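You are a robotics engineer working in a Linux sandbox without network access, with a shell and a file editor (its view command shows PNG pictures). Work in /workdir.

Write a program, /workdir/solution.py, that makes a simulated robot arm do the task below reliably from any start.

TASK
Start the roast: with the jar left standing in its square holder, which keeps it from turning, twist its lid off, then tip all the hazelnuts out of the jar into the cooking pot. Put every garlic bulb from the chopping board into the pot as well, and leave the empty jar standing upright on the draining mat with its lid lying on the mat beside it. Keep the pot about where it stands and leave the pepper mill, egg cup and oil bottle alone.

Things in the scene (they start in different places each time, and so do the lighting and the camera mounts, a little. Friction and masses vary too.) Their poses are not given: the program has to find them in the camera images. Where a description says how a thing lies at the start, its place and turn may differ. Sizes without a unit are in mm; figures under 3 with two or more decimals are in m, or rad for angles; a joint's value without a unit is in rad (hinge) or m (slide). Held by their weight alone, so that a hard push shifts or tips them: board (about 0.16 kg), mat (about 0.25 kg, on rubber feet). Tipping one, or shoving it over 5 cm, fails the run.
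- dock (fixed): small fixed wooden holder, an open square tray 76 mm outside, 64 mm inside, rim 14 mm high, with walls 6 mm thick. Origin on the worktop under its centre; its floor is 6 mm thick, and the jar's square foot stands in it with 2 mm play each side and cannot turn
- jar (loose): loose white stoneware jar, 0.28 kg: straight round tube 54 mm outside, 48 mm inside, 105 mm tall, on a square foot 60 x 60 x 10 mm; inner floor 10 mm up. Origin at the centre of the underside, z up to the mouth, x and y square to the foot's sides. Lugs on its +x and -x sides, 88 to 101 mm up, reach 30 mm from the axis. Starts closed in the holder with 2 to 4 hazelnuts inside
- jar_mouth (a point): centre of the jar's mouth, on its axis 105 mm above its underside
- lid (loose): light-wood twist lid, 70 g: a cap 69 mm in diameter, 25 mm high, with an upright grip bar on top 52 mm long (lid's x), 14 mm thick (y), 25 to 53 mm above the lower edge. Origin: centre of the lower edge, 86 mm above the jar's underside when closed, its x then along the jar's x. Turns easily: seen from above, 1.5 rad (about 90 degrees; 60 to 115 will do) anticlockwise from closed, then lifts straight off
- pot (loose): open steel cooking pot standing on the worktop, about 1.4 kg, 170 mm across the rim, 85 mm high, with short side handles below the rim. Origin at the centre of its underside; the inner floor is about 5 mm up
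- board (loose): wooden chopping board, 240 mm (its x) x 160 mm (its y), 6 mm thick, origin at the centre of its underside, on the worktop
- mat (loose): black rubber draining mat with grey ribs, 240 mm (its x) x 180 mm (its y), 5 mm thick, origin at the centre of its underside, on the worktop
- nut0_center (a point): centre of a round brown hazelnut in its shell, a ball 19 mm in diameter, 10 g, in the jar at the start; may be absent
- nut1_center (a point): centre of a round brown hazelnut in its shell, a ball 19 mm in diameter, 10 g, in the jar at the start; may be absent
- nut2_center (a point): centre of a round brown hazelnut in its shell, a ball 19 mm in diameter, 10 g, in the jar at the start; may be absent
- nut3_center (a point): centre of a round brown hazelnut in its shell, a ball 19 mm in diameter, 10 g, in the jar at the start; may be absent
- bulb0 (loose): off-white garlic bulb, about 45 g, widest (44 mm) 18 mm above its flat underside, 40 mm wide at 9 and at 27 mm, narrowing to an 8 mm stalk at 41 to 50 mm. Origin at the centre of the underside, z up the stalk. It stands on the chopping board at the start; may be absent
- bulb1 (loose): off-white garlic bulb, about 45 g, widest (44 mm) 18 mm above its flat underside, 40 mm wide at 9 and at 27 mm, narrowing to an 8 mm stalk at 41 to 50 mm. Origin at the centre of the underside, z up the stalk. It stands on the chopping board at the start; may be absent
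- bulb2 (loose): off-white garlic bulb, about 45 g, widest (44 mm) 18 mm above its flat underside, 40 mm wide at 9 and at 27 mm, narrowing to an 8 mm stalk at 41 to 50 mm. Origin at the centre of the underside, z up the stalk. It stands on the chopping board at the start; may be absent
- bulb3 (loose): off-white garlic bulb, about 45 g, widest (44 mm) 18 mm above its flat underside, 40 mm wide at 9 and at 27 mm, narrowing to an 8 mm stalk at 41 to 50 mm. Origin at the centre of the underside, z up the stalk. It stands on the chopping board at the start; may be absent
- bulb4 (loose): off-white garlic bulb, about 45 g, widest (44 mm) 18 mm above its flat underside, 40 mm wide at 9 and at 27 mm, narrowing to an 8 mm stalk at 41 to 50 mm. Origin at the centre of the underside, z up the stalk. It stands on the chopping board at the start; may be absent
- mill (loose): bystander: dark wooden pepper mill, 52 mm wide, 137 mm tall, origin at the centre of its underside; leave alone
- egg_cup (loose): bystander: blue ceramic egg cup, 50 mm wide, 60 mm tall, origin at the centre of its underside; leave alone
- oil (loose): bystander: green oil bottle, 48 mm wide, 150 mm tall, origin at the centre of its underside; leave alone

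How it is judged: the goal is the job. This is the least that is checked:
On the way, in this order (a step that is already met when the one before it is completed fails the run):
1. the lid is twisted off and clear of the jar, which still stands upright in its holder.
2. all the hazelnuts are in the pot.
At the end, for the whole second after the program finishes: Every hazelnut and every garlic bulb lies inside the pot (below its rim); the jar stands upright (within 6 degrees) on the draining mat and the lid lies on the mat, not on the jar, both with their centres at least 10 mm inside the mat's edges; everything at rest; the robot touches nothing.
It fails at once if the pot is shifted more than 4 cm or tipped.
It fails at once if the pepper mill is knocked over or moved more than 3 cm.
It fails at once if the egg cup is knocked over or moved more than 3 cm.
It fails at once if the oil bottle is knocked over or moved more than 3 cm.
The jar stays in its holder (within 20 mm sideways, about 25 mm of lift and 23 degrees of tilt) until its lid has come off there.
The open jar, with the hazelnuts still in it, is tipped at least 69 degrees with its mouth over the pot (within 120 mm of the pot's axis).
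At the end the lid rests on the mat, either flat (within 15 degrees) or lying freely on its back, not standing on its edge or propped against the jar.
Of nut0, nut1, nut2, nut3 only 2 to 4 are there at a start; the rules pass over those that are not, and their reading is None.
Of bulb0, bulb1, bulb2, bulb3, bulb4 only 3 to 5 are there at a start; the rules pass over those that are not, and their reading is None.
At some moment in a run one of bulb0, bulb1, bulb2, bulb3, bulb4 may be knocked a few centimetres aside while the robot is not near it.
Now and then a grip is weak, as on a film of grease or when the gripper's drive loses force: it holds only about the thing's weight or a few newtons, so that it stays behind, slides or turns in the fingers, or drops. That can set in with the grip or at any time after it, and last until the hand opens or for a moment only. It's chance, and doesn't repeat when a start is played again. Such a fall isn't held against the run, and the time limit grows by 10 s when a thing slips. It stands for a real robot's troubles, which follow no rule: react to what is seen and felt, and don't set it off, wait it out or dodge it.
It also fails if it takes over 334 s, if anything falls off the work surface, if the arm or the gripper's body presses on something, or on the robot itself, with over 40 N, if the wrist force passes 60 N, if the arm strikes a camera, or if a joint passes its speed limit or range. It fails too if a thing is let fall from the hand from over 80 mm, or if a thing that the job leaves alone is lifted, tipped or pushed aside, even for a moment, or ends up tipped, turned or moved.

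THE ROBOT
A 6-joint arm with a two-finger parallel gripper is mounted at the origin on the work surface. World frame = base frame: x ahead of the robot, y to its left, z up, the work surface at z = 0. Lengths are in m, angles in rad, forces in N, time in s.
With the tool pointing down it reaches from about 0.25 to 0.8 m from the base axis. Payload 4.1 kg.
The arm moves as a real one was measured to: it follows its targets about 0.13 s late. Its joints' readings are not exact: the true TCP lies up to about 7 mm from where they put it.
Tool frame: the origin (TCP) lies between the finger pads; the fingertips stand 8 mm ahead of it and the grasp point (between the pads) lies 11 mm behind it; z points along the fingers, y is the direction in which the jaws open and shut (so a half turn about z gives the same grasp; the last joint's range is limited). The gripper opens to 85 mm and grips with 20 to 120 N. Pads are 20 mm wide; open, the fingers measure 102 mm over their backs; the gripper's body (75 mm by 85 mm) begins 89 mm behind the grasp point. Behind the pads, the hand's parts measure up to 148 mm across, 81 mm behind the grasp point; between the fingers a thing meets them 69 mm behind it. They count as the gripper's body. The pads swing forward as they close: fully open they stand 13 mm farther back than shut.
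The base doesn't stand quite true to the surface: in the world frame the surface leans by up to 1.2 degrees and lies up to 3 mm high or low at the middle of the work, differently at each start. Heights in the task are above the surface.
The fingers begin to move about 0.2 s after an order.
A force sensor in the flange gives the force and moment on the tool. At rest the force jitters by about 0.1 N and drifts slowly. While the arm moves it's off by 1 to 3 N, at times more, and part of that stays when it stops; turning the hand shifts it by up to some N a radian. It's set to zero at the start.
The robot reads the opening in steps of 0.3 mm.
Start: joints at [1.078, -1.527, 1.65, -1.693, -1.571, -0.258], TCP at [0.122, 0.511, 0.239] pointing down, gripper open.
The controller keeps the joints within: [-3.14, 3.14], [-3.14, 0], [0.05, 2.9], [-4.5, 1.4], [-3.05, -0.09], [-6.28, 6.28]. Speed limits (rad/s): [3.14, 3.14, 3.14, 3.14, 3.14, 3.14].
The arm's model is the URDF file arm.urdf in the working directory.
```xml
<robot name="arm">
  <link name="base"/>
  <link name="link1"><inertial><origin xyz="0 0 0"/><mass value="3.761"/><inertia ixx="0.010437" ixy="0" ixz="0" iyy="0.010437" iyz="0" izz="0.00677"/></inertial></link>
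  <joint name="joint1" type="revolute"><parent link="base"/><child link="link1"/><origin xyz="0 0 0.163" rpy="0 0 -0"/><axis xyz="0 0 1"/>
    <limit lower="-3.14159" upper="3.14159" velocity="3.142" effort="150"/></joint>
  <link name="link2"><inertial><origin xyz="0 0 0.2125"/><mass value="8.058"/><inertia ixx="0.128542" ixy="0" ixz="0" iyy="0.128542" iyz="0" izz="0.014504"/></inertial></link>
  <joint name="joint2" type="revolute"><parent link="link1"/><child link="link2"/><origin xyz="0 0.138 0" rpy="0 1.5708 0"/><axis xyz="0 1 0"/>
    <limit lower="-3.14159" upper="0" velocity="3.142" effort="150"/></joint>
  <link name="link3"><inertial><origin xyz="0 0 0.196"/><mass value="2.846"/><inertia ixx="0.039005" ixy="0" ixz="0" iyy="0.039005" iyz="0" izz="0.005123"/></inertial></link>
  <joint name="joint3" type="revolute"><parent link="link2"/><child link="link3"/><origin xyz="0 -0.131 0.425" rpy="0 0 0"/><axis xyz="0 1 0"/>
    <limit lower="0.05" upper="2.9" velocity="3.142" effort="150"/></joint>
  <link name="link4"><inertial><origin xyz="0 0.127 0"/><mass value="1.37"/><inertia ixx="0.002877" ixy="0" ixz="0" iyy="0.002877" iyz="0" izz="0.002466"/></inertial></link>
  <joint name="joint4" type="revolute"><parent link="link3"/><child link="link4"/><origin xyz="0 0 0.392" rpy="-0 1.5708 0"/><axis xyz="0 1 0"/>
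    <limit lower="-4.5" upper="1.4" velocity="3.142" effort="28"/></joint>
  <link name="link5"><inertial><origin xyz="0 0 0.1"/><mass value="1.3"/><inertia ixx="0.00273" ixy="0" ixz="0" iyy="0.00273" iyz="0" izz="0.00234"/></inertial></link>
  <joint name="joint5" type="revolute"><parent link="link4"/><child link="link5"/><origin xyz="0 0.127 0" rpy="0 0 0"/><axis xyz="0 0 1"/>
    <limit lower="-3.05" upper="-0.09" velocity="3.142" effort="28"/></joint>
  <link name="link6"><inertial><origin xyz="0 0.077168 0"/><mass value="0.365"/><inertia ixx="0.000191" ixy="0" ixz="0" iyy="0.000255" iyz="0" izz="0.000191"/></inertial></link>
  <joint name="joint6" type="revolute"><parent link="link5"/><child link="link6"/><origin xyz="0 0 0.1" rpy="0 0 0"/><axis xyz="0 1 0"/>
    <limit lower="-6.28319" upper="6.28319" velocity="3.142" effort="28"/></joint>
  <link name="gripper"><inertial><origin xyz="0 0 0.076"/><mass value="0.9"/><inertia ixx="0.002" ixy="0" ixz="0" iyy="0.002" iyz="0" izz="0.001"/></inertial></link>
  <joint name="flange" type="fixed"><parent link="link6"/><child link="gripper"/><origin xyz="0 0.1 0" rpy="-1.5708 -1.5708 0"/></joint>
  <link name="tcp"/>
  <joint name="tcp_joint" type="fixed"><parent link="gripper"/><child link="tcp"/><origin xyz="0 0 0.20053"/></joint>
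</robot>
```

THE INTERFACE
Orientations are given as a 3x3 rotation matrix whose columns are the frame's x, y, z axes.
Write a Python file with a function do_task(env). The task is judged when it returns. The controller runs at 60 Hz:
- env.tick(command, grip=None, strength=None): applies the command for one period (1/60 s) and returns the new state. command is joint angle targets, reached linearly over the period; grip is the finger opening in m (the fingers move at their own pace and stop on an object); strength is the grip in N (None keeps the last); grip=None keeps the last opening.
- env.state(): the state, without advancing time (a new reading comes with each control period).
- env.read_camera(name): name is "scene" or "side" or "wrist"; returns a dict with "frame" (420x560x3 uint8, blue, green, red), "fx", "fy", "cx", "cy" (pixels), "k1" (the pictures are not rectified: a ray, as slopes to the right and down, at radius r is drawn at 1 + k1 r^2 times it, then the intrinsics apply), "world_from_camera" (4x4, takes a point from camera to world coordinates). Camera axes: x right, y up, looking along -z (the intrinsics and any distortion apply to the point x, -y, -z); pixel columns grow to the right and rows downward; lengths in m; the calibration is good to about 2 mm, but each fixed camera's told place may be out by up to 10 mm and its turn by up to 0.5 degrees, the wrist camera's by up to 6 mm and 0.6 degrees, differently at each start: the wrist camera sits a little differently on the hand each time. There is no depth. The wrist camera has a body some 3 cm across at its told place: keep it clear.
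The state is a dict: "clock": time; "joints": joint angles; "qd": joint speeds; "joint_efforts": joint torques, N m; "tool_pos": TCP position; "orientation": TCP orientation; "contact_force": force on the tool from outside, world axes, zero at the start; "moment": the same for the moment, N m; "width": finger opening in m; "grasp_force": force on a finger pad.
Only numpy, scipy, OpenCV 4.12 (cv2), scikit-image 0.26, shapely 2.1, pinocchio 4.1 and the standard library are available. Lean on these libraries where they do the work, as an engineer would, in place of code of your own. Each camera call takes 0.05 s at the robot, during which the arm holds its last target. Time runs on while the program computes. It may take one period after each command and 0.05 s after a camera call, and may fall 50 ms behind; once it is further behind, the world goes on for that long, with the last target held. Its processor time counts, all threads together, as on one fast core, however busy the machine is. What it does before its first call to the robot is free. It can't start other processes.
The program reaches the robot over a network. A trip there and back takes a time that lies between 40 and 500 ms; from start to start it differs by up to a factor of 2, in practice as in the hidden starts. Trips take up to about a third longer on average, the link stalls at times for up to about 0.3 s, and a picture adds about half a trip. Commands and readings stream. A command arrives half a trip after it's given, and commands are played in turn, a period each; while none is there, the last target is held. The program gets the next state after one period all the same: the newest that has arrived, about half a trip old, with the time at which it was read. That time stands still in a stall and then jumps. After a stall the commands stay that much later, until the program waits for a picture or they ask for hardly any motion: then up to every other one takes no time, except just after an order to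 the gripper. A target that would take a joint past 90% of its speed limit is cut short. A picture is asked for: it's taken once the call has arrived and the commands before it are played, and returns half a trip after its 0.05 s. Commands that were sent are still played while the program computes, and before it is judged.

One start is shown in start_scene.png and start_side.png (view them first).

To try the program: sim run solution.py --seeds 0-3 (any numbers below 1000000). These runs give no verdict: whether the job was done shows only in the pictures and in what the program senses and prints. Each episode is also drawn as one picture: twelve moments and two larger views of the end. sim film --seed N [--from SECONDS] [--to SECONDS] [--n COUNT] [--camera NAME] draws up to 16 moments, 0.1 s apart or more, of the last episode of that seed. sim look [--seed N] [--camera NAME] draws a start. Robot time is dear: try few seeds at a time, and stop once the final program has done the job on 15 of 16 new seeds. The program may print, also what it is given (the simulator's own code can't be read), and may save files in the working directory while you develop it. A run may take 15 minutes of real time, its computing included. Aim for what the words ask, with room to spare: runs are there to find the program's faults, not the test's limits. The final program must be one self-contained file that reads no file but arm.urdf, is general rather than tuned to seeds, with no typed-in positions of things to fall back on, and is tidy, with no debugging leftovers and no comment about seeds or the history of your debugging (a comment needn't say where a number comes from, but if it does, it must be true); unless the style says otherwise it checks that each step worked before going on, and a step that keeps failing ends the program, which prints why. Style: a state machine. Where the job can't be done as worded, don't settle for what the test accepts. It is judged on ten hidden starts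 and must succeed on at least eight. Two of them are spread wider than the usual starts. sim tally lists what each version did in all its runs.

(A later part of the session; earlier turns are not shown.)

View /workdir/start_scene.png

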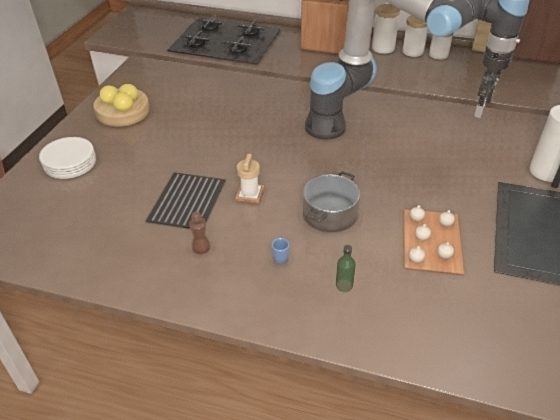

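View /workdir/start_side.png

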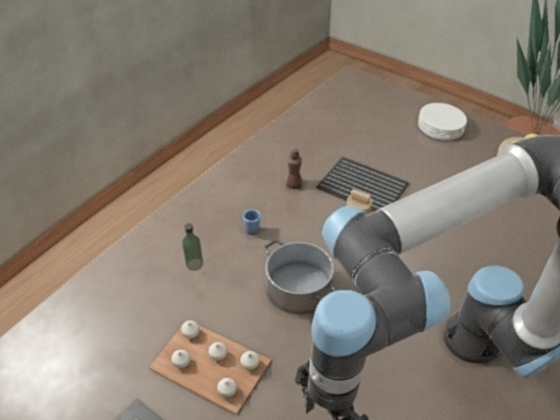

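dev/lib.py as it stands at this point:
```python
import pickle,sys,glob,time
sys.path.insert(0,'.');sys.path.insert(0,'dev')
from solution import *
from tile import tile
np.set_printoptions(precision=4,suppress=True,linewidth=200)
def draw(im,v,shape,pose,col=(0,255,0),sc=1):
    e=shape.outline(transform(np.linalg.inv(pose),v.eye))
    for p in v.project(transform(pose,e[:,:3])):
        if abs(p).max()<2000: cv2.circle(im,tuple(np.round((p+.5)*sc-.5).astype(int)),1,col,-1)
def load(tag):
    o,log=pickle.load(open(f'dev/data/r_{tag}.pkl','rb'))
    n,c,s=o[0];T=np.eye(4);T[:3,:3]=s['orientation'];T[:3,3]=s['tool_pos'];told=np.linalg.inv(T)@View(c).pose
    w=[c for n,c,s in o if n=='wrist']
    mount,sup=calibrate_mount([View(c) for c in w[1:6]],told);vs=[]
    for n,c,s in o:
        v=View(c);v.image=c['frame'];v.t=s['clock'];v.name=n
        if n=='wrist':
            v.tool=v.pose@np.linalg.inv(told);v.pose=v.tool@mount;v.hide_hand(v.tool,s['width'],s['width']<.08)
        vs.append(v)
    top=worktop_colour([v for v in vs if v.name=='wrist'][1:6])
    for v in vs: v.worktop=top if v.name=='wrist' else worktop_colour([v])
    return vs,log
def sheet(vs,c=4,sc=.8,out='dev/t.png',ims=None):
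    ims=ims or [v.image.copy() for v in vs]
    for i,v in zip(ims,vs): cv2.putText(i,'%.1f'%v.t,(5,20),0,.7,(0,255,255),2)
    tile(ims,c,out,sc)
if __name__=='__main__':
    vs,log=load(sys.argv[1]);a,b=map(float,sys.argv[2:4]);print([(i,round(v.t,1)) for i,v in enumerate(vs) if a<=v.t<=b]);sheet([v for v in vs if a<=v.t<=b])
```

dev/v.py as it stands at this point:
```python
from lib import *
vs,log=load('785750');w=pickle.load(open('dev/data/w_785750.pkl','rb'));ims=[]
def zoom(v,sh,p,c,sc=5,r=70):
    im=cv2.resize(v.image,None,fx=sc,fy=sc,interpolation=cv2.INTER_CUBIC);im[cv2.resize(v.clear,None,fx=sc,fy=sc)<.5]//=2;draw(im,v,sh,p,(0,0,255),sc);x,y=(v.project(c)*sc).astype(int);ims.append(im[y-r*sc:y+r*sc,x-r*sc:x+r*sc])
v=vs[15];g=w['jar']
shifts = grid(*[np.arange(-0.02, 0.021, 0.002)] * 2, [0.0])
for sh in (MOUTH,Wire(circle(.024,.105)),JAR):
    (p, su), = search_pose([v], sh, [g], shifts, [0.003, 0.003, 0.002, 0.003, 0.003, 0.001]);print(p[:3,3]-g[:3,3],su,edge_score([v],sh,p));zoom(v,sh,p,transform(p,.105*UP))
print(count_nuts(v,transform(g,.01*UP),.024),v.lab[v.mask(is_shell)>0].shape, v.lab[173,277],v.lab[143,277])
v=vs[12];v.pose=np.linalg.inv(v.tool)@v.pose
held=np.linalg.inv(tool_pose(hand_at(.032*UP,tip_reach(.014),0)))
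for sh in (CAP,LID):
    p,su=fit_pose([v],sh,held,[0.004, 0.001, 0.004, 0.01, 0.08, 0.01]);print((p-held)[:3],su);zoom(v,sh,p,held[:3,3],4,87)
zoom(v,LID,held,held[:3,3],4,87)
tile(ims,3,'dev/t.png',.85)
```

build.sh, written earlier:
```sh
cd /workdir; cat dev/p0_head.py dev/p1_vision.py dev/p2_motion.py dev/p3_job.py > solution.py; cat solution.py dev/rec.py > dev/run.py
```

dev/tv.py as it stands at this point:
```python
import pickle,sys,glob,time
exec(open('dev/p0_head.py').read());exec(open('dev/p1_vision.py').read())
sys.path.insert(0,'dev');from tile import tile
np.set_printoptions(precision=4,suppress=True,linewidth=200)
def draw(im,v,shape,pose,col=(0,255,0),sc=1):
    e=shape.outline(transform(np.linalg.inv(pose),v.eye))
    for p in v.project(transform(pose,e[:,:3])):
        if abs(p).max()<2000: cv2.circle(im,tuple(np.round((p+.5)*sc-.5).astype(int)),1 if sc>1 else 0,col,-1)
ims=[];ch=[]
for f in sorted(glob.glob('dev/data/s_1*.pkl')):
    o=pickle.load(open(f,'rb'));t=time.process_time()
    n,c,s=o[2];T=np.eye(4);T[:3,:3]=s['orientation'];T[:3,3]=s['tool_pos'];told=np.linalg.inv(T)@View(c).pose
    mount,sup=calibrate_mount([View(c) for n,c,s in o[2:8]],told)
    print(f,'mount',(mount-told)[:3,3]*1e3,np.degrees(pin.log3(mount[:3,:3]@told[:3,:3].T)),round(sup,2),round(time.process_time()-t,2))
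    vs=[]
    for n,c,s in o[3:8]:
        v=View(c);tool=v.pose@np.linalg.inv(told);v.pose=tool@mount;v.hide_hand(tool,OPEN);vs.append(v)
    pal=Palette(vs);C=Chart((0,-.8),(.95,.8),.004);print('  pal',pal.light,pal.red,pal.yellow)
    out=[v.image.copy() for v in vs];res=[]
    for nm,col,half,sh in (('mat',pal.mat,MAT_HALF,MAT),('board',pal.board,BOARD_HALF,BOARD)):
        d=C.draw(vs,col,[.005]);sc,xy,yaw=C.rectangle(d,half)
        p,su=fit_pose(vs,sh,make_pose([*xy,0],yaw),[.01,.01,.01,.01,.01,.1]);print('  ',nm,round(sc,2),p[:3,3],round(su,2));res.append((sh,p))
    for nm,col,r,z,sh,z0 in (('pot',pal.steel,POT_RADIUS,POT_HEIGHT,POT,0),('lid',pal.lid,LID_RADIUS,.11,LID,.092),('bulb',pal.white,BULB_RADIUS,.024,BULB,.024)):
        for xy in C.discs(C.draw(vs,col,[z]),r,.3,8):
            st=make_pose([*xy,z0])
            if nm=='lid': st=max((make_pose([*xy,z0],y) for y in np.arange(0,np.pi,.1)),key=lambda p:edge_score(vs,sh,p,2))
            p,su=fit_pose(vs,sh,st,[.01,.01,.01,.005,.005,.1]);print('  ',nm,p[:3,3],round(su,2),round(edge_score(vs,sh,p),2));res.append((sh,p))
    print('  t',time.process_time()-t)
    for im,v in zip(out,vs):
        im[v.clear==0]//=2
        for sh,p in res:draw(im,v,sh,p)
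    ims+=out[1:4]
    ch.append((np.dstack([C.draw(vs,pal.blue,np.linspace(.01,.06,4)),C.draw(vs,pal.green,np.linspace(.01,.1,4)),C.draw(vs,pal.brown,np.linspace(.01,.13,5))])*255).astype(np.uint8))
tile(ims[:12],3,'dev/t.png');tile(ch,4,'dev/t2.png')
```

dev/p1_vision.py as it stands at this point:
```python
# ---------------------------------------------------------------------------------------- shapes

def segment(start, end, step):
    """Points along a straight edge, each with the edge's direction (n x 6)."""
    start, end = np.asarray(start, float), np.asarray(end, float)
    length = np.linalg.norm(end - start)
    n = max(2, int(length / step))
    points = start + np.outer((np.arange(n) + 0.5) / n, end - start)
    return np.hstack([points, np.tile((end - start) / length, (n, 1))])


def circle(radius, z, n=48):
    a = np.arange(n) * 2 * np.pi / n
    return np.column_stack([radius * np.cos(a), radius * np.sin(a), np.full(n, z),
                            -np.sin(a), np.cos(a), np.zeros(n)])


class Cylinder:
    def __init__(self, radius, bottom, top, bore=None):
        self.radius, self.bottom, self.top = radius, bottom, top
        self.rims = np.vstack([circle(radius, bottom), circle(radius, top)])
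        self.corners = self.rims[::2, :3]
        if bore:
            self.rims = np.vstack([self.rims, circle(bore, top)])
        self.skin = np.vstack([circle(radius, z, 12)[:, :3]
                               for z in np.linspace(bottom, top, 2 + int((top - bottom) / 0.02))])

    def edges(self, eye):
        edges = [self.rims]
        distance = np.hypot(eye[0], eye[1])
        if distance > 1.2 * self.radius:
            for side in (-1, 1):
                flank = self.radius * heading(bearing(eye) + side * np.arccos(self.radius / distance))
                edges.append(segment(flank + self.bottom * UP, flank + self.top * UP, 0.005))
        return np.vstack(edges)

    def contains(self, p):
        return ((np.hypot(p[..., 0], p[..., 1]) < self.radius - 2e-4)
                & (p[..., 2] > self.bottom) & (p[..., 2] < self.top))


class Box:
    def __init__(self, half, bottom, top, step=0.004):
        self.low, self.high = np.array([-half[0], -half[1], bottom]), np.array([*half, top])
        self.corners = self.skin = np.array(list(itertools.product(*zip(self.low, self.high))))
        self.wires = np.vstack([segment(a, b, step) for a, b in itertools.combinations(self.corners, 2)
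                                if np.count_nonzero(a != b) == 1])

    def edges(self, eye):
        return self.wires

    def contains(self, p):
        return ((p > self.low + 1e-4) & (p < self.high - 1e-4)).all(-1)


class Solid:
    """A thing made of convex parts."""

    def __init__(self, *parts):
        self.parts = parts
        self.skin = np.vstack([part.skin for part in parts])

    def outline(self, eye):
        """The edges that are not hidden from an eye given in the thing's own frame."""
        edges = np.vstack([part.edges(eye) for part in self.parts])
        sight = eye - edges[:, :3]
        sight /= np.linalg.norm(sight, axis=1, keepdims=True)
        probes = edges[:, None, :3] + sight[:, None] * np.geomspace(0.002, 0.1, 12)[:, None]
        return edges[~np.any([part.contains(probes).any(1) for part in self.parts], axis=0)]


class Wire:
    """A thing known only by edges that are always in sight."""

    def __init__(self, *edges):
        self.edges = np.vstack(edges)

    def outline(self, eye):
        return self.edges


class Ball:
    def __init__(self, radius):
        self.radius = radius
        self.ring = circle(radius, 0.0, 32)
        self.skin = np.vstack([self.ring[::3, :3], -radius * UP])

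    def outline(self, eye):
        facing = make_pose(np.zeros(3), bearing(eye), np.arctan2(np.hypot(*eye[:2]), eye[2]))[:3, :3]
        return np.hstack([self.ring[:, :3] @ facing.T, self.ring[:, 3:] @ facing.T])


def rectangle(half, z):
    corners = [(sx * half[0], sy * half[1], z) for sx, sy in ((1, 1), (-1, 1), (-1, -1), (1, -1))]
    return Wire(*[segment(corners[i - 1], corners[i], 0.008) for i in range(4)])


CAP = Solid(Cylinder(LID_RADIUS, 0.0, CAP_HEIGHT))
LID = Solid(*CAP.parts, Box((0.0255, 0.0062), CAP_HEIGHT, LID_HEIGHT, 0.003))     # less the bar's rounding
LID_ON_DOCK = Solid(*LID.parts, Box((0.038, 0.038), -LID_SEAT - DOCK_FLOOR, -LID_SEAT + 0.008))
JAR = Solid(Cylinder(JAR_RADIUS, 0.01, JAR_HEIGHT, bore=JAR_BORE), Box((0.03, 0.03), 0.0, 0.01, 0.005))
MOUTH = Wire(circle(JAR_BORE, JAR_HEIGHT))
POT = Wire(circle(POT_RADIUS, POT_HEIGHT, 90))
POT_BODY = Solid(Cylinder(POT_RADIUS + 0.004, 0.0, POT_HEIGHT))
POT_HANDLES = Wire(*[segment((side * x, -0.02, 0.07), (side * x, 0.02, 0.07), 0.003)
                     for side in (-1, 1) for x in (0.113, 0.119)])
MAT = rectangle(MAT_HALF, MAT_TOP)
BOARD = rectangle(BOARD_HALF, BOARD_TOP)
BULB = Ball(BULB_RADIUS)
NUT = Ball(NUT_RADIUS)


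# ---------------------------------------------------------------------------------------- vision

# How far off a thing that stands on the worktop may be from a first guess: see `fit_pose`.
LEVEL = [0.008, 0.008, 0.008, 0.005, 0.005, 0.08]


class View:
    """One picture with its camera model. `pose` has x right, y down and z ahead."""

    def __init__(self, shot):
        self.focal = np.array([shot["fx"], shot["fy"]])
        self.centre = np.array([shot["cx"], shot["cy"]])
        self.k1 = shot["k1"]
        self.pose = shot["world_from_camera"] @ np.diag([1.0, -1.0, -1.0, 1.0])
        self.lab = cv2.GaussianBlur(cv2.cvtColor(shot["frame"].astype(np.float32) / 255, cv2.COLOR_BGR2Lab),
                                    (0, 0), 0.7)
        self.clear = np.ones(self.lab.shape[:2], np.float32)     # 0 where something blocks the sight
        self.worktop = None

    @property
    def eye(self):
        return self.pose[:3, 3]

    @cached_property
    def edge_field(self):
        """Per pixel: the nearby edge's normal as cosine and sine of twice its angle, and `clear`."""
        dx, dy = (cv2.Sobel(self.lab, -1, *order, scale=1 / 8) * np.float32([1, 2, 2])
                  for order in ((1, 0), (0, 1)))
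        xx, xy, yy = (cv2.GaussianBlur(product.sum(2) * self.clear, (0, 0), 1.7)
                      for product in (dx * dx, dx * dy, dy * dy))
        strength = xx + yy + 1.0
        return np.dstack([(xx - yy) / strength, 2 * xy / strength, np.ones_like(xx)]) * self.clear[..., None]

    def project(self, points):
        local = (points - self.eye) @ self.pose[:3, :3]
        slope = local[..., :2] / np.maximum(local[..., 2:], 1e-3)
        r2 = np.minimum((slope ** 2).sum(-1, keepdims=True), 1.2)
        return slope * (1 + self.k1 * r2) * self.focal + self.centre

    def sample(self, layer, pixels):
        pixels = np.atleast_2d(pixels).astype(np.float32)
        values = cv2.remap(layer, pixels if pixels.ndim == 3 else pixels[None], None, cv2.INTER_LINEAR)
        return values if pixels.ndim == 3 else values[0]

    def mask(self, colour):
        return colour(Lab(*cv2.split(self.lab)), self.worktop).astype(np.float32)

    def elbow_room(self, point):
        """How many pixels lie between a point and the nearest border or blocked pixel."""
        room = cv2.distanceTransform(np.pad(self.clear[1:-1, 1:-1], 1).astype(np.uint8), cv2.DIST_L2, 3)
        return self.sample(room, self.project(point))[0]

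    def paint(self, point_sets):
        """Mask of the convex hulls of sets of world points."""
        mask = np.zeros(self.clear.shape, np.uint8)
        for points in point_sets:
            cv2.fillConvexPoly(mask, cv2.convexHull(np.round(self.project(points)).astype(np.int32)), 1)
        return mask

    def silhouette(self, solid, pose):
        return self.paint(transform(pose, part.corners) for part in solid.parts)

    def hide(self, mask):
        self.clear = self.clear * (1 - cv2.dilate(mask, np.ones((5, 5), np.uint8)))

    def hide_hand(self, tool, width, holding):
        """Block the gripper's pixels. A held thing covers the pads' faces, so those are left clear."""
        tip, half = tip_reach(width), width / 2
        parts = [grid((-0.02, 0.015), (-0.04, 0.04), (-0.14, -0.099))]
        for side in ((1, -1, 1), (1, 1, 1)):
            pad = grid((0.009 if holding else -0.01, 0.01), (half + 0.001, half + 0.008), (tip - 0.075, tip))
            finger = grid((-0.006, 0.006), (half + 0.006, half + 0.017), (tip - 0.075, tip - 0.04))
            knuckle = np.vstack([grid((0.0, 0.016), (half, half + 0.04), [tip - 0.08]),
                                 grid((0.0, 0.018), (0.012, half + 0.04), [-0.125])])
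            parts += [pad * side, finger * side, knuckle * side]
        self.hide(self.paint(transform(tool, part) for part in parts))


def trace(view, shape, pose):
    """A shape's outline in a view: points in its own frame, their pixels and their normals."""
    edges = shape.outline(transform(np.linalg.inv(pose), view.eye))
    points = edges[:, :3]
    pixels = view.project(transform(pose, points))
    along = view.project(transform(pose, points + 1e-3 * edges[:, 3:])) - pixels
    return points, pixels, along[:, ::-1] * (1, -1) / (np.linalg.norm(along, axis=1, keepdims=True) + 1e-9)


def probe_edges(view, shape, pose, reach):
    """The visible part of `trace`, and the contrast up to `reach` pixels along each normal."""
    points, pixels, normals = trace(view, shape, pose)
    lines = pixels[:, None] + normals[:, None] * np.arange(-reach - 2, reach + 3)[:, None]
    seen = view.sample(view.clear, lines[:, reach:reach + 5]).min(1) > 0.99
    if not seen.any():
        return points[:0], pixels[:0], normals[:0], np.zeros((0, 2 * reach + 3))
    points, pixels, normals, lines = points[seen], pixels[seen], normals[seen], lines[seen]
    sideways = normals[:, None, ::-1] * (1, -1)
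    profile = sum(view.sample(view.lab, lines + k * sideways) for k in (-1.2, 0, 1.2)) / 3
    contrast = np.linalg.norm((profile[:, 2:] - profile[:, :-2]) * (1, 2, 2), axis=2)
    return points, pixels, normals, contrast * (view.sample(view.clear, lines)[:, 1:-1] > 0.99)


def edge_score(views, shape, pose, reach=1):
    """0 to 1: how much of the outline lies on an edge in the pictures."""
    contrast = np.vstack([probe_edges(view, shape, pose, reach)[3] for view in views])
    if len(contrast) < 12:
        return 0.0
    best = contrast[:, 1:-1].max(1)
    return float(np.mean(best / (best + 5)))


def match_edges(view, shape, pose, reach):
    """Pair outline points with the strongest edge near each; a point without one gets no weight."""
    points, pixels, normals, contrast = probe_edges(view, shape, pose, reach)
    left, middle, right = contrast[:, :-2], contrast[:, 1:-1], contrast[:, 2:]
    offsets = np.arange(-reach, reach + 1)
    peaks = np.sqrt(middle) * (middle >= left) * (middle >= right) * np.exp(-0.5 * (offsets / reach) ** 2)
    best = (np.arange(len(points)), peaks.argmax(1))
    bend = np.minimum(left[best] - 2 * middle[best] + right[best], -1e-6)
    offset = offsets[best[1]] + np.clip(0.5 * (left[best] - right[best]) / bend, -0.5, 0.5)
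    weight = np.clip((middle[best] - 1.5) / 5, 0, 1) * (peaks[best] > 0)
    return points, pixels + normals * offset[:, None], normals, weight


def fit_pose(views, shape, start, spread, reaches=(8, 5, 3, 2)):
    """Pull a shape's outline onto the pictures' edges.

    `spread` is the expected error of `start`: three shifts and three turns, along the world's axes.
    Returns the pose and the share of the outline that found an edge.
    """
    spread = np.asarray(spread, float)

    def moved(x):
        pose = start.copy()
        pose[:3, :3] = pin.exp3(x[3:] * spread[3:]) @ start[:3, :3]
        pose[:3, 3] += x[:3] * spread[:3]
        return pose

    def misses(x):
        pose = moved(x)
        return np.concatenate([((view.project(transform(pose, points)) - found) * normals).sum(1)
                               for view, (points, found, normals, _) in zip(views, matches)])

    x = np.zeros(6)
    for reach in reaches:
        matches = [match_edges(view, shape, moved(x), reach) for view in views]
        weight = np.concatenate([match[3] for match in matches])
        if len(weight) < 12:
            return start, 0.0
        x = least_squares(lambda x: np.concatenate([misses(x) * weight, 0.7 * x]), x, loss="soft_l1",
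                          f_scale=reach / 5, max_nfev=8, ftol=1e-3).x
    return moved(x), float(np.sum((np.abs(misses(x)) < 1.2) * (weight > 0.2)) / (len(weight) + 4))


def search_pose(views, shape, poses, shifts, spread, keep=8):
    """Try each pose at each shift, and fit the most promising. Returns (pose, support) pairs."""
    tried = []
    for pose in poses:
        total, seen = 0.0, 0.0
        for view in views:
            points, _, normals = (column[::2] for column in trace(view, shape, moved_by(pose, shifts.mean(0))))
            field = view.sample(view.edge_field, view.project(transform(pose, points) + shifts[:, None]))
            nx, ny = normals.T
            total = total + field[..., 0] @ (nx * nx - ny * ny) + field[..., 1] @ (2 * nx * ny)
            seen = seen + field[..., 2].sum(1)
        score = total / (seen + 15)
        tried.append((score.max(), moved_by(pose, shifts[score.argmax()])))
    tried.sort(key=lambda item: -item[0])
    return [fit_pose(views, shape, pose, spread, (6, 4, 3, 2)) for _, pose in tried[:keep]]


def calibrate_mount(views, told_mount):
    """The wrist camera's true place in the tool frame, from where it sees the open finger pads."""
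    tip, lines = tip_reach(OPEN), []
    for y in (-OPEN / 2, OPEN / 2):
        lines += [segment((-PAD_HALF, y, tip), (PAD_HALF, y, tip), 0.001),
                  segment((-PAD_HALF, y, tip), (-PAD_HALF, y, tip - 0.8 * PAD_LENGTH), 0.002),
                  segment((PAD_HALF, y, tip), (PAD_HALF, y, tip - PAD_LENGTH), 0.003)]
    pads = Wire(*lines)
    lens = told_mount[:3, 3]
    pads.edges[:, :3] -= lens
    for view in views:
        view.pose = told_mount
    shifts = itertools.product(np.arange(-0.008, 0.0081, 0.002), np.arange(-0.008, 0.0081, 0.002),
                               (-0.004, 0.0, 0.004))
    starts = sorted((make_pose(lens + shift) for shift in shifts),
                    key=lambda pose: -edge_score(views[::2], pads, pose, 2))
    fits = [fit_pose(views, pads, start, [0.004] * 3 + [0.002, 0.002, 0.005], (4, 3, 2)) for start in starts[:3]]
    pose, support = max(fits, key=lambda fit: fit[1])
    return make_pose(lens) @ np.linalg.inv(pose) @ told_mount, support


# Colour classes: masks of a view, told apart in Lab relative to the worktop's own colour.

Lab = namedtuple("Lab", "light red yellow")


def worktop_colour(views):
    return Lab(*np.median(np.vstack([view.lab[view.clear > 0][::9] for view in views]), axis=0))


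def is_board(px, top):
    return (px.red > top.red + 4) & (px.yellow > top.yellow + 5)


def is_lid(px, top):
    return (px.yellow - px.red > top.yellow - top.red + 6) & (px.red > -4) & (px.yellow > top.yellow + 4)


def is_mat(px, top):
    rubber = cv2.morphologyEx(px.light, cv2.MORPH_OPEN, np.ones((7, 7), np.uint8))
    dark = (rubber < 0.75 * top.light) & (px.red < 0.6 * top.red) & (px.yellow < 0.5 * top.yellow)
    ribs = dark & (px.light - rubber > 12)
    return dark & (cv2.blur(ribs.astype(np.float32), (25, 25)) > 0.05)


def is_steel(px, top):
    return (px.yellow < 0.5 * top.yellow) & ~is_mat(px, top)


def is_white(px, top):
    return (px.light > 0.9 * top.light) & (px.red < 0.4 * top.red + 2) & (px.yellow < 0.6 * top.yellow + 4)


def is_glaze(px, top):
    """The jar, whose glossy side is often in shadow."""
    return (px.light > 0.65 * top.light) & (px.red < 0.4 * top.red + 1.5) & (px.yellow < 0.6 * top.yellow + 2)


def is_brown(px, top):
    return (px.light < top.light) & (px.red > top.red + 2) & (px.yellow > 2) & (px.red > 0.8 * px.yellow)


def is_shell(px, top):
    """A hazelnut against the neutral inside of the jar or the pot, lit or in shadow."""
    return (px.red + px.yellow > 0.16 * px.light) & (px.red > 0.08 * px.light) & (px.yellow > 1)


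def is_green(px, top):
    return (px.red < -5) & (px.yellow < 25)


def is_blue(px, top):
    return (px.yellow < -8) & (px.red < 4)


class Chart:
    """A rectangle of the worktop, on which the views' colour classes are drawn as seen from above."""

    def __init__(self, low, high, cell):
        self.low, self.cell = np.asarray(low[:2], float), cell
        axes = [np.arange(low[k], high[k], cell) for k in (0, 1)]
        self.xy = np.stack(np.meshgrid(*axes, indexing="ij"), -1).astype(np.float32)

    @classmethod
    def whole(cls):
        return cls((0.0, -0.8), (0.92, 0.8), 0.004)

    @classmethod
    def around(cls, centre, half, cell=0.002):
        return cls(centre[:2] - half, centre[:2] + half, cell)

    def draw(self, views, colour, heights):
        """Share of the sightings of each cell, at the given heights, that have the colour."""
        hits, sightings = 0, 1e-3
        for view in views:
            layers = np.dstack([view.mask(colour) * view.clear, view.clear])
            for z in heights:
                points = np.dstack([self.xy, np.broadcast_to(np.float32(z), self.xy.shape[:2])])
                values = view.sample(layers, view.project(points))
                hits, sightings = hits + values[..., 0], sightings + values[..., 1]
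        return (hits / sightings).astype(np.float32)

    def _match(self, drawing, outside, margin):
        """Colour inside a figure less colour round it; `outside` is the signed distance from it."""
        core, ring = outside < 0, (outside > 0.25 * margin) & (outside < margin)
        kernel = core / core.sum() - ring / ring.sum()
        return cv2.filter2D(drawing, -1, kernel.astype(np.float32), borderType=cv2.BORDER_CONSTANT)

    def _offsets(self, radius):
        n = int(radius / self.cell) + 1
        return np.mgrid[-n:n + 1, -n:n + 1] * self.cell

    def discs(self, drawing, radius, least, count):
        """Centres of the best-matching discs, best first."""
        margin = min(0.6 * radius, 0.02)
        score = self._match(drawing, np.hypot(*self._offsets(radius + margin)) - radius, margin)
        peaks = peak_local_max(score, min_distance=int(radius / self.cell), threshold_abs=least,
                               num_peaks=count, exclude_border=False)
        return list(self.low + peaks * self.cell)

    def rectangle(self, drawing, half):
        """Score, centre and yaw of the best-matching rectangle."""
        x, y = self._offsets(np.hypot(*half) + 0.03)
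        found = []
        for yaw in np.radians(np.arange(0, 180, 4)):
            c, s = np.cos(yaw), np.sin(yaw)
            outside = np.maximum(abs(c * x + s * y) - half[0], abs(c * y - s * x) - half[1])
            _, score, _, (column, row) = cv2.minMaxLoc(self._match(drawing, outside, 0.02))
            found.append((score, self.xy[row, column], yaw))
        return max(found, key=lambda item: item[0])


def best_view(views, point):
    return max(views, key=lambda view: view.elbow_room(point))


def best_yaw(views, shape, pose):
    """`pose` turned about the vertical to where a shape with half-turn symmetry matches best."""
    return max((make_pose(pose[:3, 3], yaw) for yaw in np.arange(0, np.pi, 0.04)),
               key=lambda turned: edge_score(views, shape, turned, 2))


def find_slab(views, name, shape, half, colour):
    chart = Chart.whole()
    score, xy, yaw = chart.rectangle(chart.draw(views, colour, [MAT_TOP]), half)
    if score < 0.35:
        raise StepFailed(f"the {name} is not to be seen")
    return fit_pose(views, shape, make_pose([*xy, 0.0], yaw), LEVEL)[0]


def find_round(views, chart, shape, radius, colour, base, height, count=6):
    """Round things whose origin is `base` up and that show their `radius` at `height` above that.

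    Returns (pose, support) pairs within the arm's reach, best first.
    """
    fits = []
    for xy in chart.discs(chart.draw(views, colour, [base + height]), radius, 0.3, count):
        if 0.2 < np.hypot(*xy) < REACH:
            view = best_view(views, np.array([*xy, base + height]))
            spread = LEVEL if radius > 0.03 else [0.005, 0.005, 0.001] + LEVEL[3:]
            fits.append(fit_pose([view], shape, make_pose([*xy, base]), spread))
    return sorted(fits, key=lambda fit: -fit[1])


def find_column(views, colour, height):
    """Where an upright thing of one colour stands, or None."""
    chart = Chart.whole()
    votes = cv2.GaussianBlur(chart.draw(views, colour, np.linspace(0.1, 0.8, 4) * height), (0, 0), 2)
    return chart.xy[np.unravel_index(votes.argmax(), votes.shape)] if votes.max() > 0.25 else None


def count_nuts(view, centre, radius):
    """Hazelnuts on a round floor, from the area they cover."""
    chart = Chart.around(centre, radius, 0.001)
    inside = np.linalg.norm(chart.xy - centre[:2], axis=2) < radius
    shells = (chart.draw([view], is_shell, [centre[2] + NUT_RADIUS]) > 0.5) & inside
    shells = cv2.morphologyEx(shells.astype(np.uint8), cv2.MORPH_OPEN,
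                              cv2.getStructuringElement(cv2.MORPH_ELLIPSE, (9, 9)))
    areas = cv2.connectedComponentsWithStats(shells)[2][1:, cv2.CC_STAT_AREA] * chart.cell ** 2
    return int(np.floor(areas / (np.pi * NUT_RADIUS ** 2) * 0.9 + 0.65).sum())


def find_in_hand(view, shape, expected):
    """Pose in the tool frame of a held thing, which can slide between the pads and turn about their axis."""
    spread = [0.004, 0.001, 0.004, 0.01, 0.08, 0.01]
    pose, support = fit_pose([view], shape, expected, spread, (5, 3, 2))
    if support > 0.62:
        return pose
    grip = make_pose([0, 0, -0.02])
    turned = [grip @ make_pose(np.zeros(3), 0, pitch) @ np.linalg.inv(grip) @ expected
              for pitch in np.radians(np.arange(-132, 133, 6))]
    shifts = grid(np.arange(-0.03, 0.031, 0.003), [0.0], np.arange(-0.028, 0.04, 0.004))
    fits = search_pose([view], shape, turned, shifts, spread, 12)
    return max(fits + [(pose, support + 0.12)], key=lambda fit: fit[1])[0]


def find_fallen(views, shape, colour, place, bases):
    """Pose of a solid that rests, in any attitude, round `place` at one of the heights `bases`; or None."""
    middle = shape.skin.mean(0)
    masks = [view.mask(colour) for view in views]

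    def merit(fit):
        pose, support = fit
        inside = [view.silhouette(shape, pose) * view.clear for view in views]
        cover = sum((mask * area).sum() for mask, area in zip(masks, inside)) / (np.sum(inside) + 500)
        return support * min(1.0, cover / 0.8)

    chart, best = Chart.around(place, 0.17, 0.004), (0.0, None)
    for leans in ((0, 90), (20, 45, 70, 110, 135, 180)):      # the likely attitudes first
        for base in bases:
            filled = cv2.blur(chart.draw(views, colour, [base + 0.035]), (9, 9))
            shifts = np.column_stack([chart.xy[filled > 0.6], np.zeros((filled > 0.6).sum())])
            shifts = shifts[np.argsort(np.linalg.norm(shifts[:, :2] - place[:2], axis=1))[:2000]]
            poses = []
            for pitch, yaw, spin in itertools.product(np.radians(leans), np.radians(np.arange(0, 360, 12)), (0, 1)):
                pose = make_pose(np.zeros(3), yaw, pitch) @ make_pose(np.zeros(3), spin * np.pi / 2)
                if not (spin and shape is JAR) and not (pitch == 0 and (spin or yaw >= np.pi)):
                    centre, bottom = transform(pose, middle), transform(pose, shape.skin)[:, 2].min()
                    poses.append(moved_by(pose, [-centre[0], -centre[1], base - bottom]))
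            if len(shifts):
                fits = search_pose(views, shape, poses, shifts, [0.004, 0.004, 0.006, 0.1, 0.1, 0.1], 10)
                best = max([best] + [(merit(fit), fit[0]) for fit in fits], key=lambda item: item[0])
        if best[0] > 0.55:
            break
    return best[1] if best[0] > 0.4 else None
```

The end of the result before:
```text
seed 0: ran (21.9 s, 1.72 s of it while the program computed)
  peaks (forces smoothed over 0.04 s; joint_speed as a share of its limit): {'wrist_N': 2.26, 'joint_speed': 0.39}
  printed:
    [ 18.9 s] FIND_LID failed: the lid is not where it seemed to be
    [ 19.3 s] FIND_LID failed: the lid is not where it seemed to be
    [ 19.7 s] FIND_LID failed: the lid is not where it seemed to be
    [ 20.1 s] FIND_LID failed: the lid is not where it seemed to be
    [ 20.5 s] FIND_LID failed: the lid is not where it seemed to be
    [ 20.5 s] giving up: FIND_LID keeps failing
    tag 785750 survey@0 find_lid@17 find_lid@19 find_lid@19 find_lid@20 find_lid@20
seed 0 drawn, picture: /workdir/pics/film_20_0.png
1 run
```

```bash
cd /workdir; cat > dev/v.py <<'E'
from lib import *
vs,log=load('785750');w=pickle.load(open('dev/data/w_785750.pkl','rb'));ims=[]
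v=vs[10];g=w['lid'];point=g[:3,3];print(point)
C=Chart.around(point,.07);d=C.draw([v],is_lid,[point[2]+.025]);print(C.discs(d,LID_RADIUS,.1,3))
fits = find_round([v], C, CAP, LID_RADIUS, is_lid, point[2], CAP_HEIGHT, 1);print(fits)
p,su=fit_pose([v], CAP, fits[0][0], LEVEL, (4, 3, 2));print(p,su)
zoom(ims,v,CAP,p,point);ims.append(np.dstack([v.mask(is_lid)*255]*3).astype(np.uint8));tile(ims,2,'dev/t.png')
E
cat >> dev/lib.py <<'E'
def zoom(ims,v,sh,p,c,sc=4,r=80):
    im=cv2.resize(v.image,None,fx=sc,fy=sc,interpolation=cv2.INTER_CUBIC);im[cv2.resize(v.clear,None,fx=sc,fy=sc)<.5]//=2;draw(im,v,sh,p,(0,0,255),sc);x,y=(v.project(c)*sc).astype(int);ims.append(im[max(0,y-r*sc):y+r*sc,max(0,x-r*sc):x+r*sc])
E
python dev/v.py
```

View /workdir/dev/t.png

```text
[ 0.5813 -0.0539  0.0952]
[array([ 0.5773, -0.0519])]
[(array([[ 0.9999,  0.0104,  0.0018,  0.5794],
       [-0.0105,  0.9984,  0.0553, -0.0549],
       [-0.0013, -0.0553,  0.9985,  0.0947],
       [ 0.    ,  0.    ,  0.    ,  1.    ]]), 0.7402597402597403)]
[[ 0.9997  0.0223  0.0035  0.5794]
 [-0.0225  0.9978  0.0626 -0.0549]
 [-0.0021 -0.0626  0.998   0.0949]
 [ 0.      0.      0.      1.    ]] 0.8051948051948052
```

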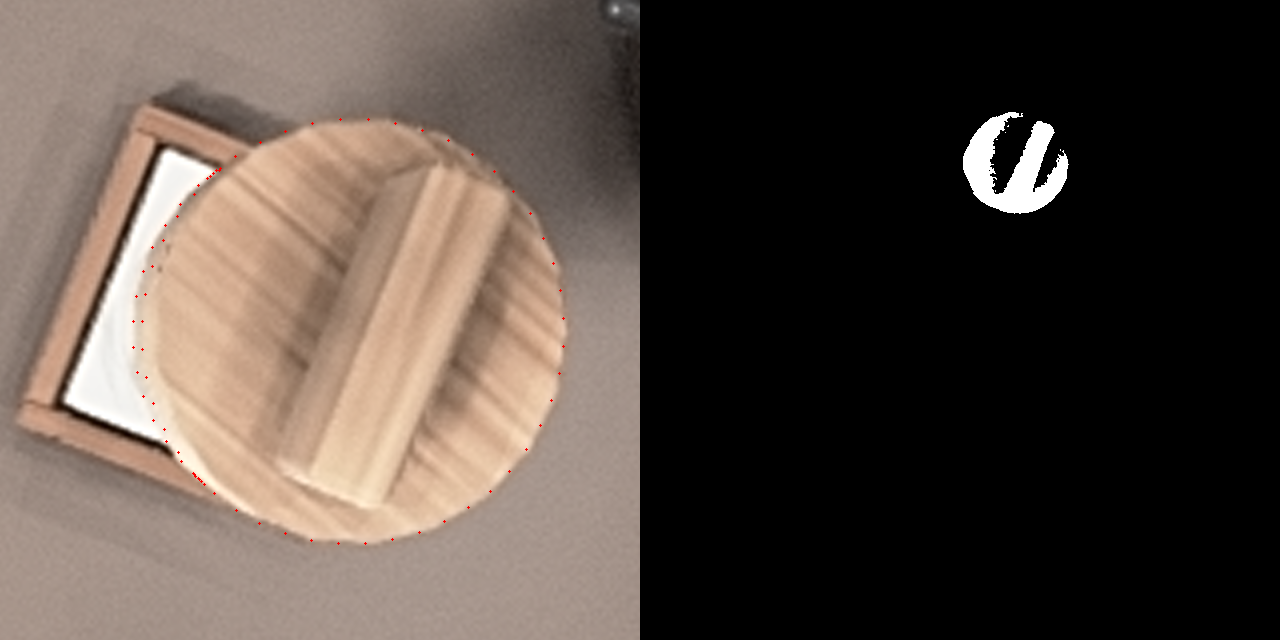

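```bash
cd /workdir; python - <<'E'
s=open('dev/p1_vision.py').read()
a=s.index("        x = least_squares(");b=s.index("    return moved(x), float")
s=s[:a]+'''        for scale in (reach / 2, reach / 4):     # Cauchy weights for the edges, but not for the prior
            trust = weight / np.sqrt(1 + (misses(x) / scale) ** 2)
            x = least_squares(lambda x: np.concatenate([misses(x) * trust, x]), x, method="lm", ftol=1e-2).x
'''+s[b:]
s=s.replace("return (px.yellow - px.red > top.yellow - top.red + 6) & (px.red > -4) & (px.yellow > top.yellow + 4)","return (px.yellow - top.yellow > np.maximum(4, 1.7 * (px.red - top.red) + 1)) & (px.red > -4)")
open('dev/p1_vision.py','w').write(s)
E
sh dev/build.sh; cat > dev/tv.py <<'E'
from lib import *
ims=[]
for f in sorted(glob.glob('dev/data/s_1*.pkl')):
    o=pickle.load(open(f,'rb'));t=time.process_time()
    n,c,s=o[2];T=np.eye(4);T[:3,:3]=s['orientation'];T[:3,3]=s['tool_pos'];told=np.linalg.inv(T)@View(c).pose
    mount,sup=calibrate_mount([View(c) for n,c,s in o[3:8]],told)
    print(f,'mount',(mount-told)[:3,3]*1e3,np.degrees(pin.log3(mount[:3,:3]@told[:3,:3].T)),round(sup,2),round(time.process_time()-t,2))
    vs=[]
    for n,c,s in o[3:8]:
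        v=View(c);v.image=c['frame'];tool=v.pose@np.linalg.inv(told);v.pose=tool@mount;v.hide_hand(tool,OPEN,False);vs.append(v)
    top=worktop_colour(vs)
    for v in vs:v.worktop=top
    sc=View(o[0][1]);sc.worktop=worktop_colour([sc]);im=o[0][1]['frame'].copy()
    P=lambda fs:[(list(np.round(p[:3,3],3).tolist()),round(s,2)) for p,s in fs]
    print(' pot',P(find_round(vs, Chart.whole(), POT, POT_RADIUS, is_steel, 0.0, POT_HEIGHT)))
    print(' lid',P(find_round(vs, Chart.whole(), CAP, LID_RADIUS, is_lid, .092, CAP_HEIGHT)))
    print(' bulb',[s for p,s in P(find_round(vs, Chart.whole(), BULB, BULB_RADIUS, is_white, .024, 0,12))])
    print(' nut',P(find_round(vs, Chart.whole(), NUT, NUT_RADIUS, is_brown, .01, 0,12)))
    for name,(col,r,h) in BYSTANDERS.items():
        xy=find_column(vs+[sc],col,h)
        if xy is None: print('NO',name)
        else: draw(im,sc,Solid(Cylinder(r,0,h)),make_pose([*xy,0]))
    ims.append(im[130:340,40:520])
tile(ims,2,'dev/t.png',1.8)
E
python dev/tv.py
```

View /workdir/dev/t.png

```text
dev/data/s_1.6936.pkl mount [-0.949   2.2391  3.5644] [-0.0076  0.015   0.2915] 0.89 0.42
 pot [([0.498, -0.021, -0.012], 0.87), ([0.053, 0.745, -0.0], 0.35), ([0.452, 0.644, 0.001], 0.13), ([0.242, 0.732, 0.006], 0.12)]
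 lid [([0.553, 0.131, 0.092], 0.86), ([0.138, -0.645, 0.089], 0.2), ([0.09, -0.754, 0.092], 0.18), ([0.195, -0.743, 0.089], 0.14)]
 bulb [0.89, 0.86, 0.83, 0.16, 0.14, 0.07]
 nut [([0.716, -0.188, 0.01], 0.39), ([0.71, -0.223, 0.01], 0.25)]
dev/data/s_1.6962.pkl mount [ 4.2876 -2.9204 -0.4616] [-0.2203 -0.016  -0.2967] 0.87 0.31
 pot [([0.485, -0.45, 0.006], 0.96), ([0.444, 0.632, 0.001], 0.23), ([0.249, 0.729, 0.004], 0.14)]
 lid [([0.589, 0.006, 0.092], 0.75), ([0.12, -0.663, 0.085], 0.24), ([0.186, -0.764, 0.091], 0.17), ([0.08, -0.767, 0.091], 0.14)]
 bulb [0.89, 0.89, 0.89, 0.83, 0.83, 0.04, 0.0, 0.0, 0.0]
 nut [([0.732, -0.144, 0.01], 0.31)]
dev/data/s_1.7014.pkl mount [-2.2493 -0.7746  4.3421] [-0.4112  0.1051 -0.1633] 0.87 0.32
 pot [([0.484, -0.409, -0.003], 0.79), ([0.054, 0.737, -0.0], 0.36), ([0.453, 0.639, 0.001], 0.24), ([0.246, 0.725, 0.003], 0.13), ([0.391, -0.623, 0.005], 0.09)]
 lid [([0.575, 0.195, 0.094], 0.84), ([0.17, -0.653, 0.096], 0.28), ([0.077, -0.764, 0.096], 0.25), ([0.12, -0.671, 0.085], 0.24), ([0.191, -0.759, 0.09], 0.23)]
 bulb [0.89, 0.89, 0.86, 0.83, 0.53, 0.17, 0.14, 0.04]
 nut []
NO pepper mill
dev/data/s_1.7307.pkl mount [ 2.1556  4.6244 -1.7862] [-0.113   0.0405  0.5496] 0.92 0.31
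 pot [([0.47, 0.028, -0.007], 0.84), ([0.454, 0.649, 0.001], 0.13), ([0.24, 0.733, 0.003], 0.06), ([0.352, 0.654, 0.004], 0.04)]
 lid [([0.456, -0.198, 0.096], 0.82), ([0.081, -0.756, 0.089], 0.26), ([0.129, -0.656, 0.085], 0.21), ([0.2, -0.759, 0.091], 0.18)]
 bulb [0.89, 0.89, 0.89, 0.89, 0.89, 0.42, 0.31, 0.0, 0.0, 0.0]
 nut [([0.675, -0.208, 0.01], 0.42), ([0.683, -0.179, 0.01], 0.31), ([0.667, -0.197, 0.01], 0.28)]
dev/data/s_1.7311.pkl mount [-0.955  -0.75    5.5079] [0.0778 0.1046 0.3212] 0.87 0.32
 pot [([0.611, -0.182, 0.002], 0.96), ([0.45, 0.648, 0.001], 0.18), ([0.241, 0.736, 0.008], 0.14), ([0.351, 0.653, 0.004], 0.04)]
 lid [([0.606, 0.11, 0.095], 0.87), ([0.09, -0.769, 0.089], 0.36), ([0.17, -0.653, 0.092], 0.29), ([0.115, -0.669, 0.09], 0.28), ([0.189, -0.77, 0.091], 0.13)]
 bulb [0.89, 0.89, 0.89, 0.39, 0.17, 0.12, 0.03, 0.0, 0.0, 0.0]
 nut [([0.748, -0.173, 0.01], 0.33)]
dev/data/s_1.7323.pkl mount [-0.9715 -1.4943  3.6843] [ 0.1691 -0.0456  0.1967] 0.86 0.29
 pot [([0.455, -0.044, -0.009], 0.87), ([0.245, 0.729, 0.006], 0.21), ([0.058, 0.73, 0.004], 0.2), ([0.457, 0.643, 0.001], 0.19), ([0.21, 0.615, -0.007], 0.17), ([0.307, 0.453, 0.001], 0.07)]
 lid [([0.616, -0.349, 0.094], 0.85), ([0.105, -0.762, 0.096], 0.29), ([0.192, -0.672, 0.098], 0.29), ([0.188, -0.763, 0.088], 0.17)]
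 bulb [0.83, 0.81, 0.75, 0.42, 0.22, 0.17, 0.0]
 nut [([0.694, -0.167, 0.01], 0.47), ([0.737, -0.195, 0.01], 0.42), ([0.679, -0.184, 0.01], 0.28)]
dev/data/s_1.7476.pkl mount [-0.8356 -2.0777  4.0962] [0.2322 0.0337 0.0984] 0.84 0.3
 pot [([0.462, -0.118, 0.001], 0.95), ([0.466, 0.649, 0.001], 0.2), ([0.244, 0.727, 0.005], 0.14)]
 lid [([0.579, -0.429, 0.089], 0.85), ([0.128, -0.66, 0.085], 0.28), ([0.097, -0.772, 0.09], 0.22), ([0.186, -0.769, 0.092], 0.16)]
 bulb [0.83, 0.78, 0.78, 0.25, 0.25, 0.19, 0.17]
 nut [([0.691, -0.18, 0.01], 0.31), ([0.68, -0.158, 0.01], 0.28)]
dev/data/s_1.7552.pkl mount [-0.0991  2.6239  2.7168] [ 0.3295  0.1378 -0.5812] 0.94 0.31
 pot [([0.517, -0.085, -0.009], 0.87), ([0.05, 0.744, -0.001], 0.37), ([0.452, 0.641, 0.003], 0.16), ([0.243, 0.728, 0.003], 0.09)]
 lid [([0.429, 0.104, 0.092], 0.91), ([0.072, -0.773, 0.094], 0.28), ([0.192, -0.668, 0.087], 0.27), ([0.189, -0.769, 0.089], 0.24)]
 bulb [0.89, 0.89, 0.89, 0.89, 0.89, 0.28, 0.19, 0.17, 0.0, 0.0]
 nut [([0.708, -0.234, 0.01], 0.56), ([0.711, -0.202, 0.01], 0.47), ([0.761, -0.239, 0.01], 0.36)]
```

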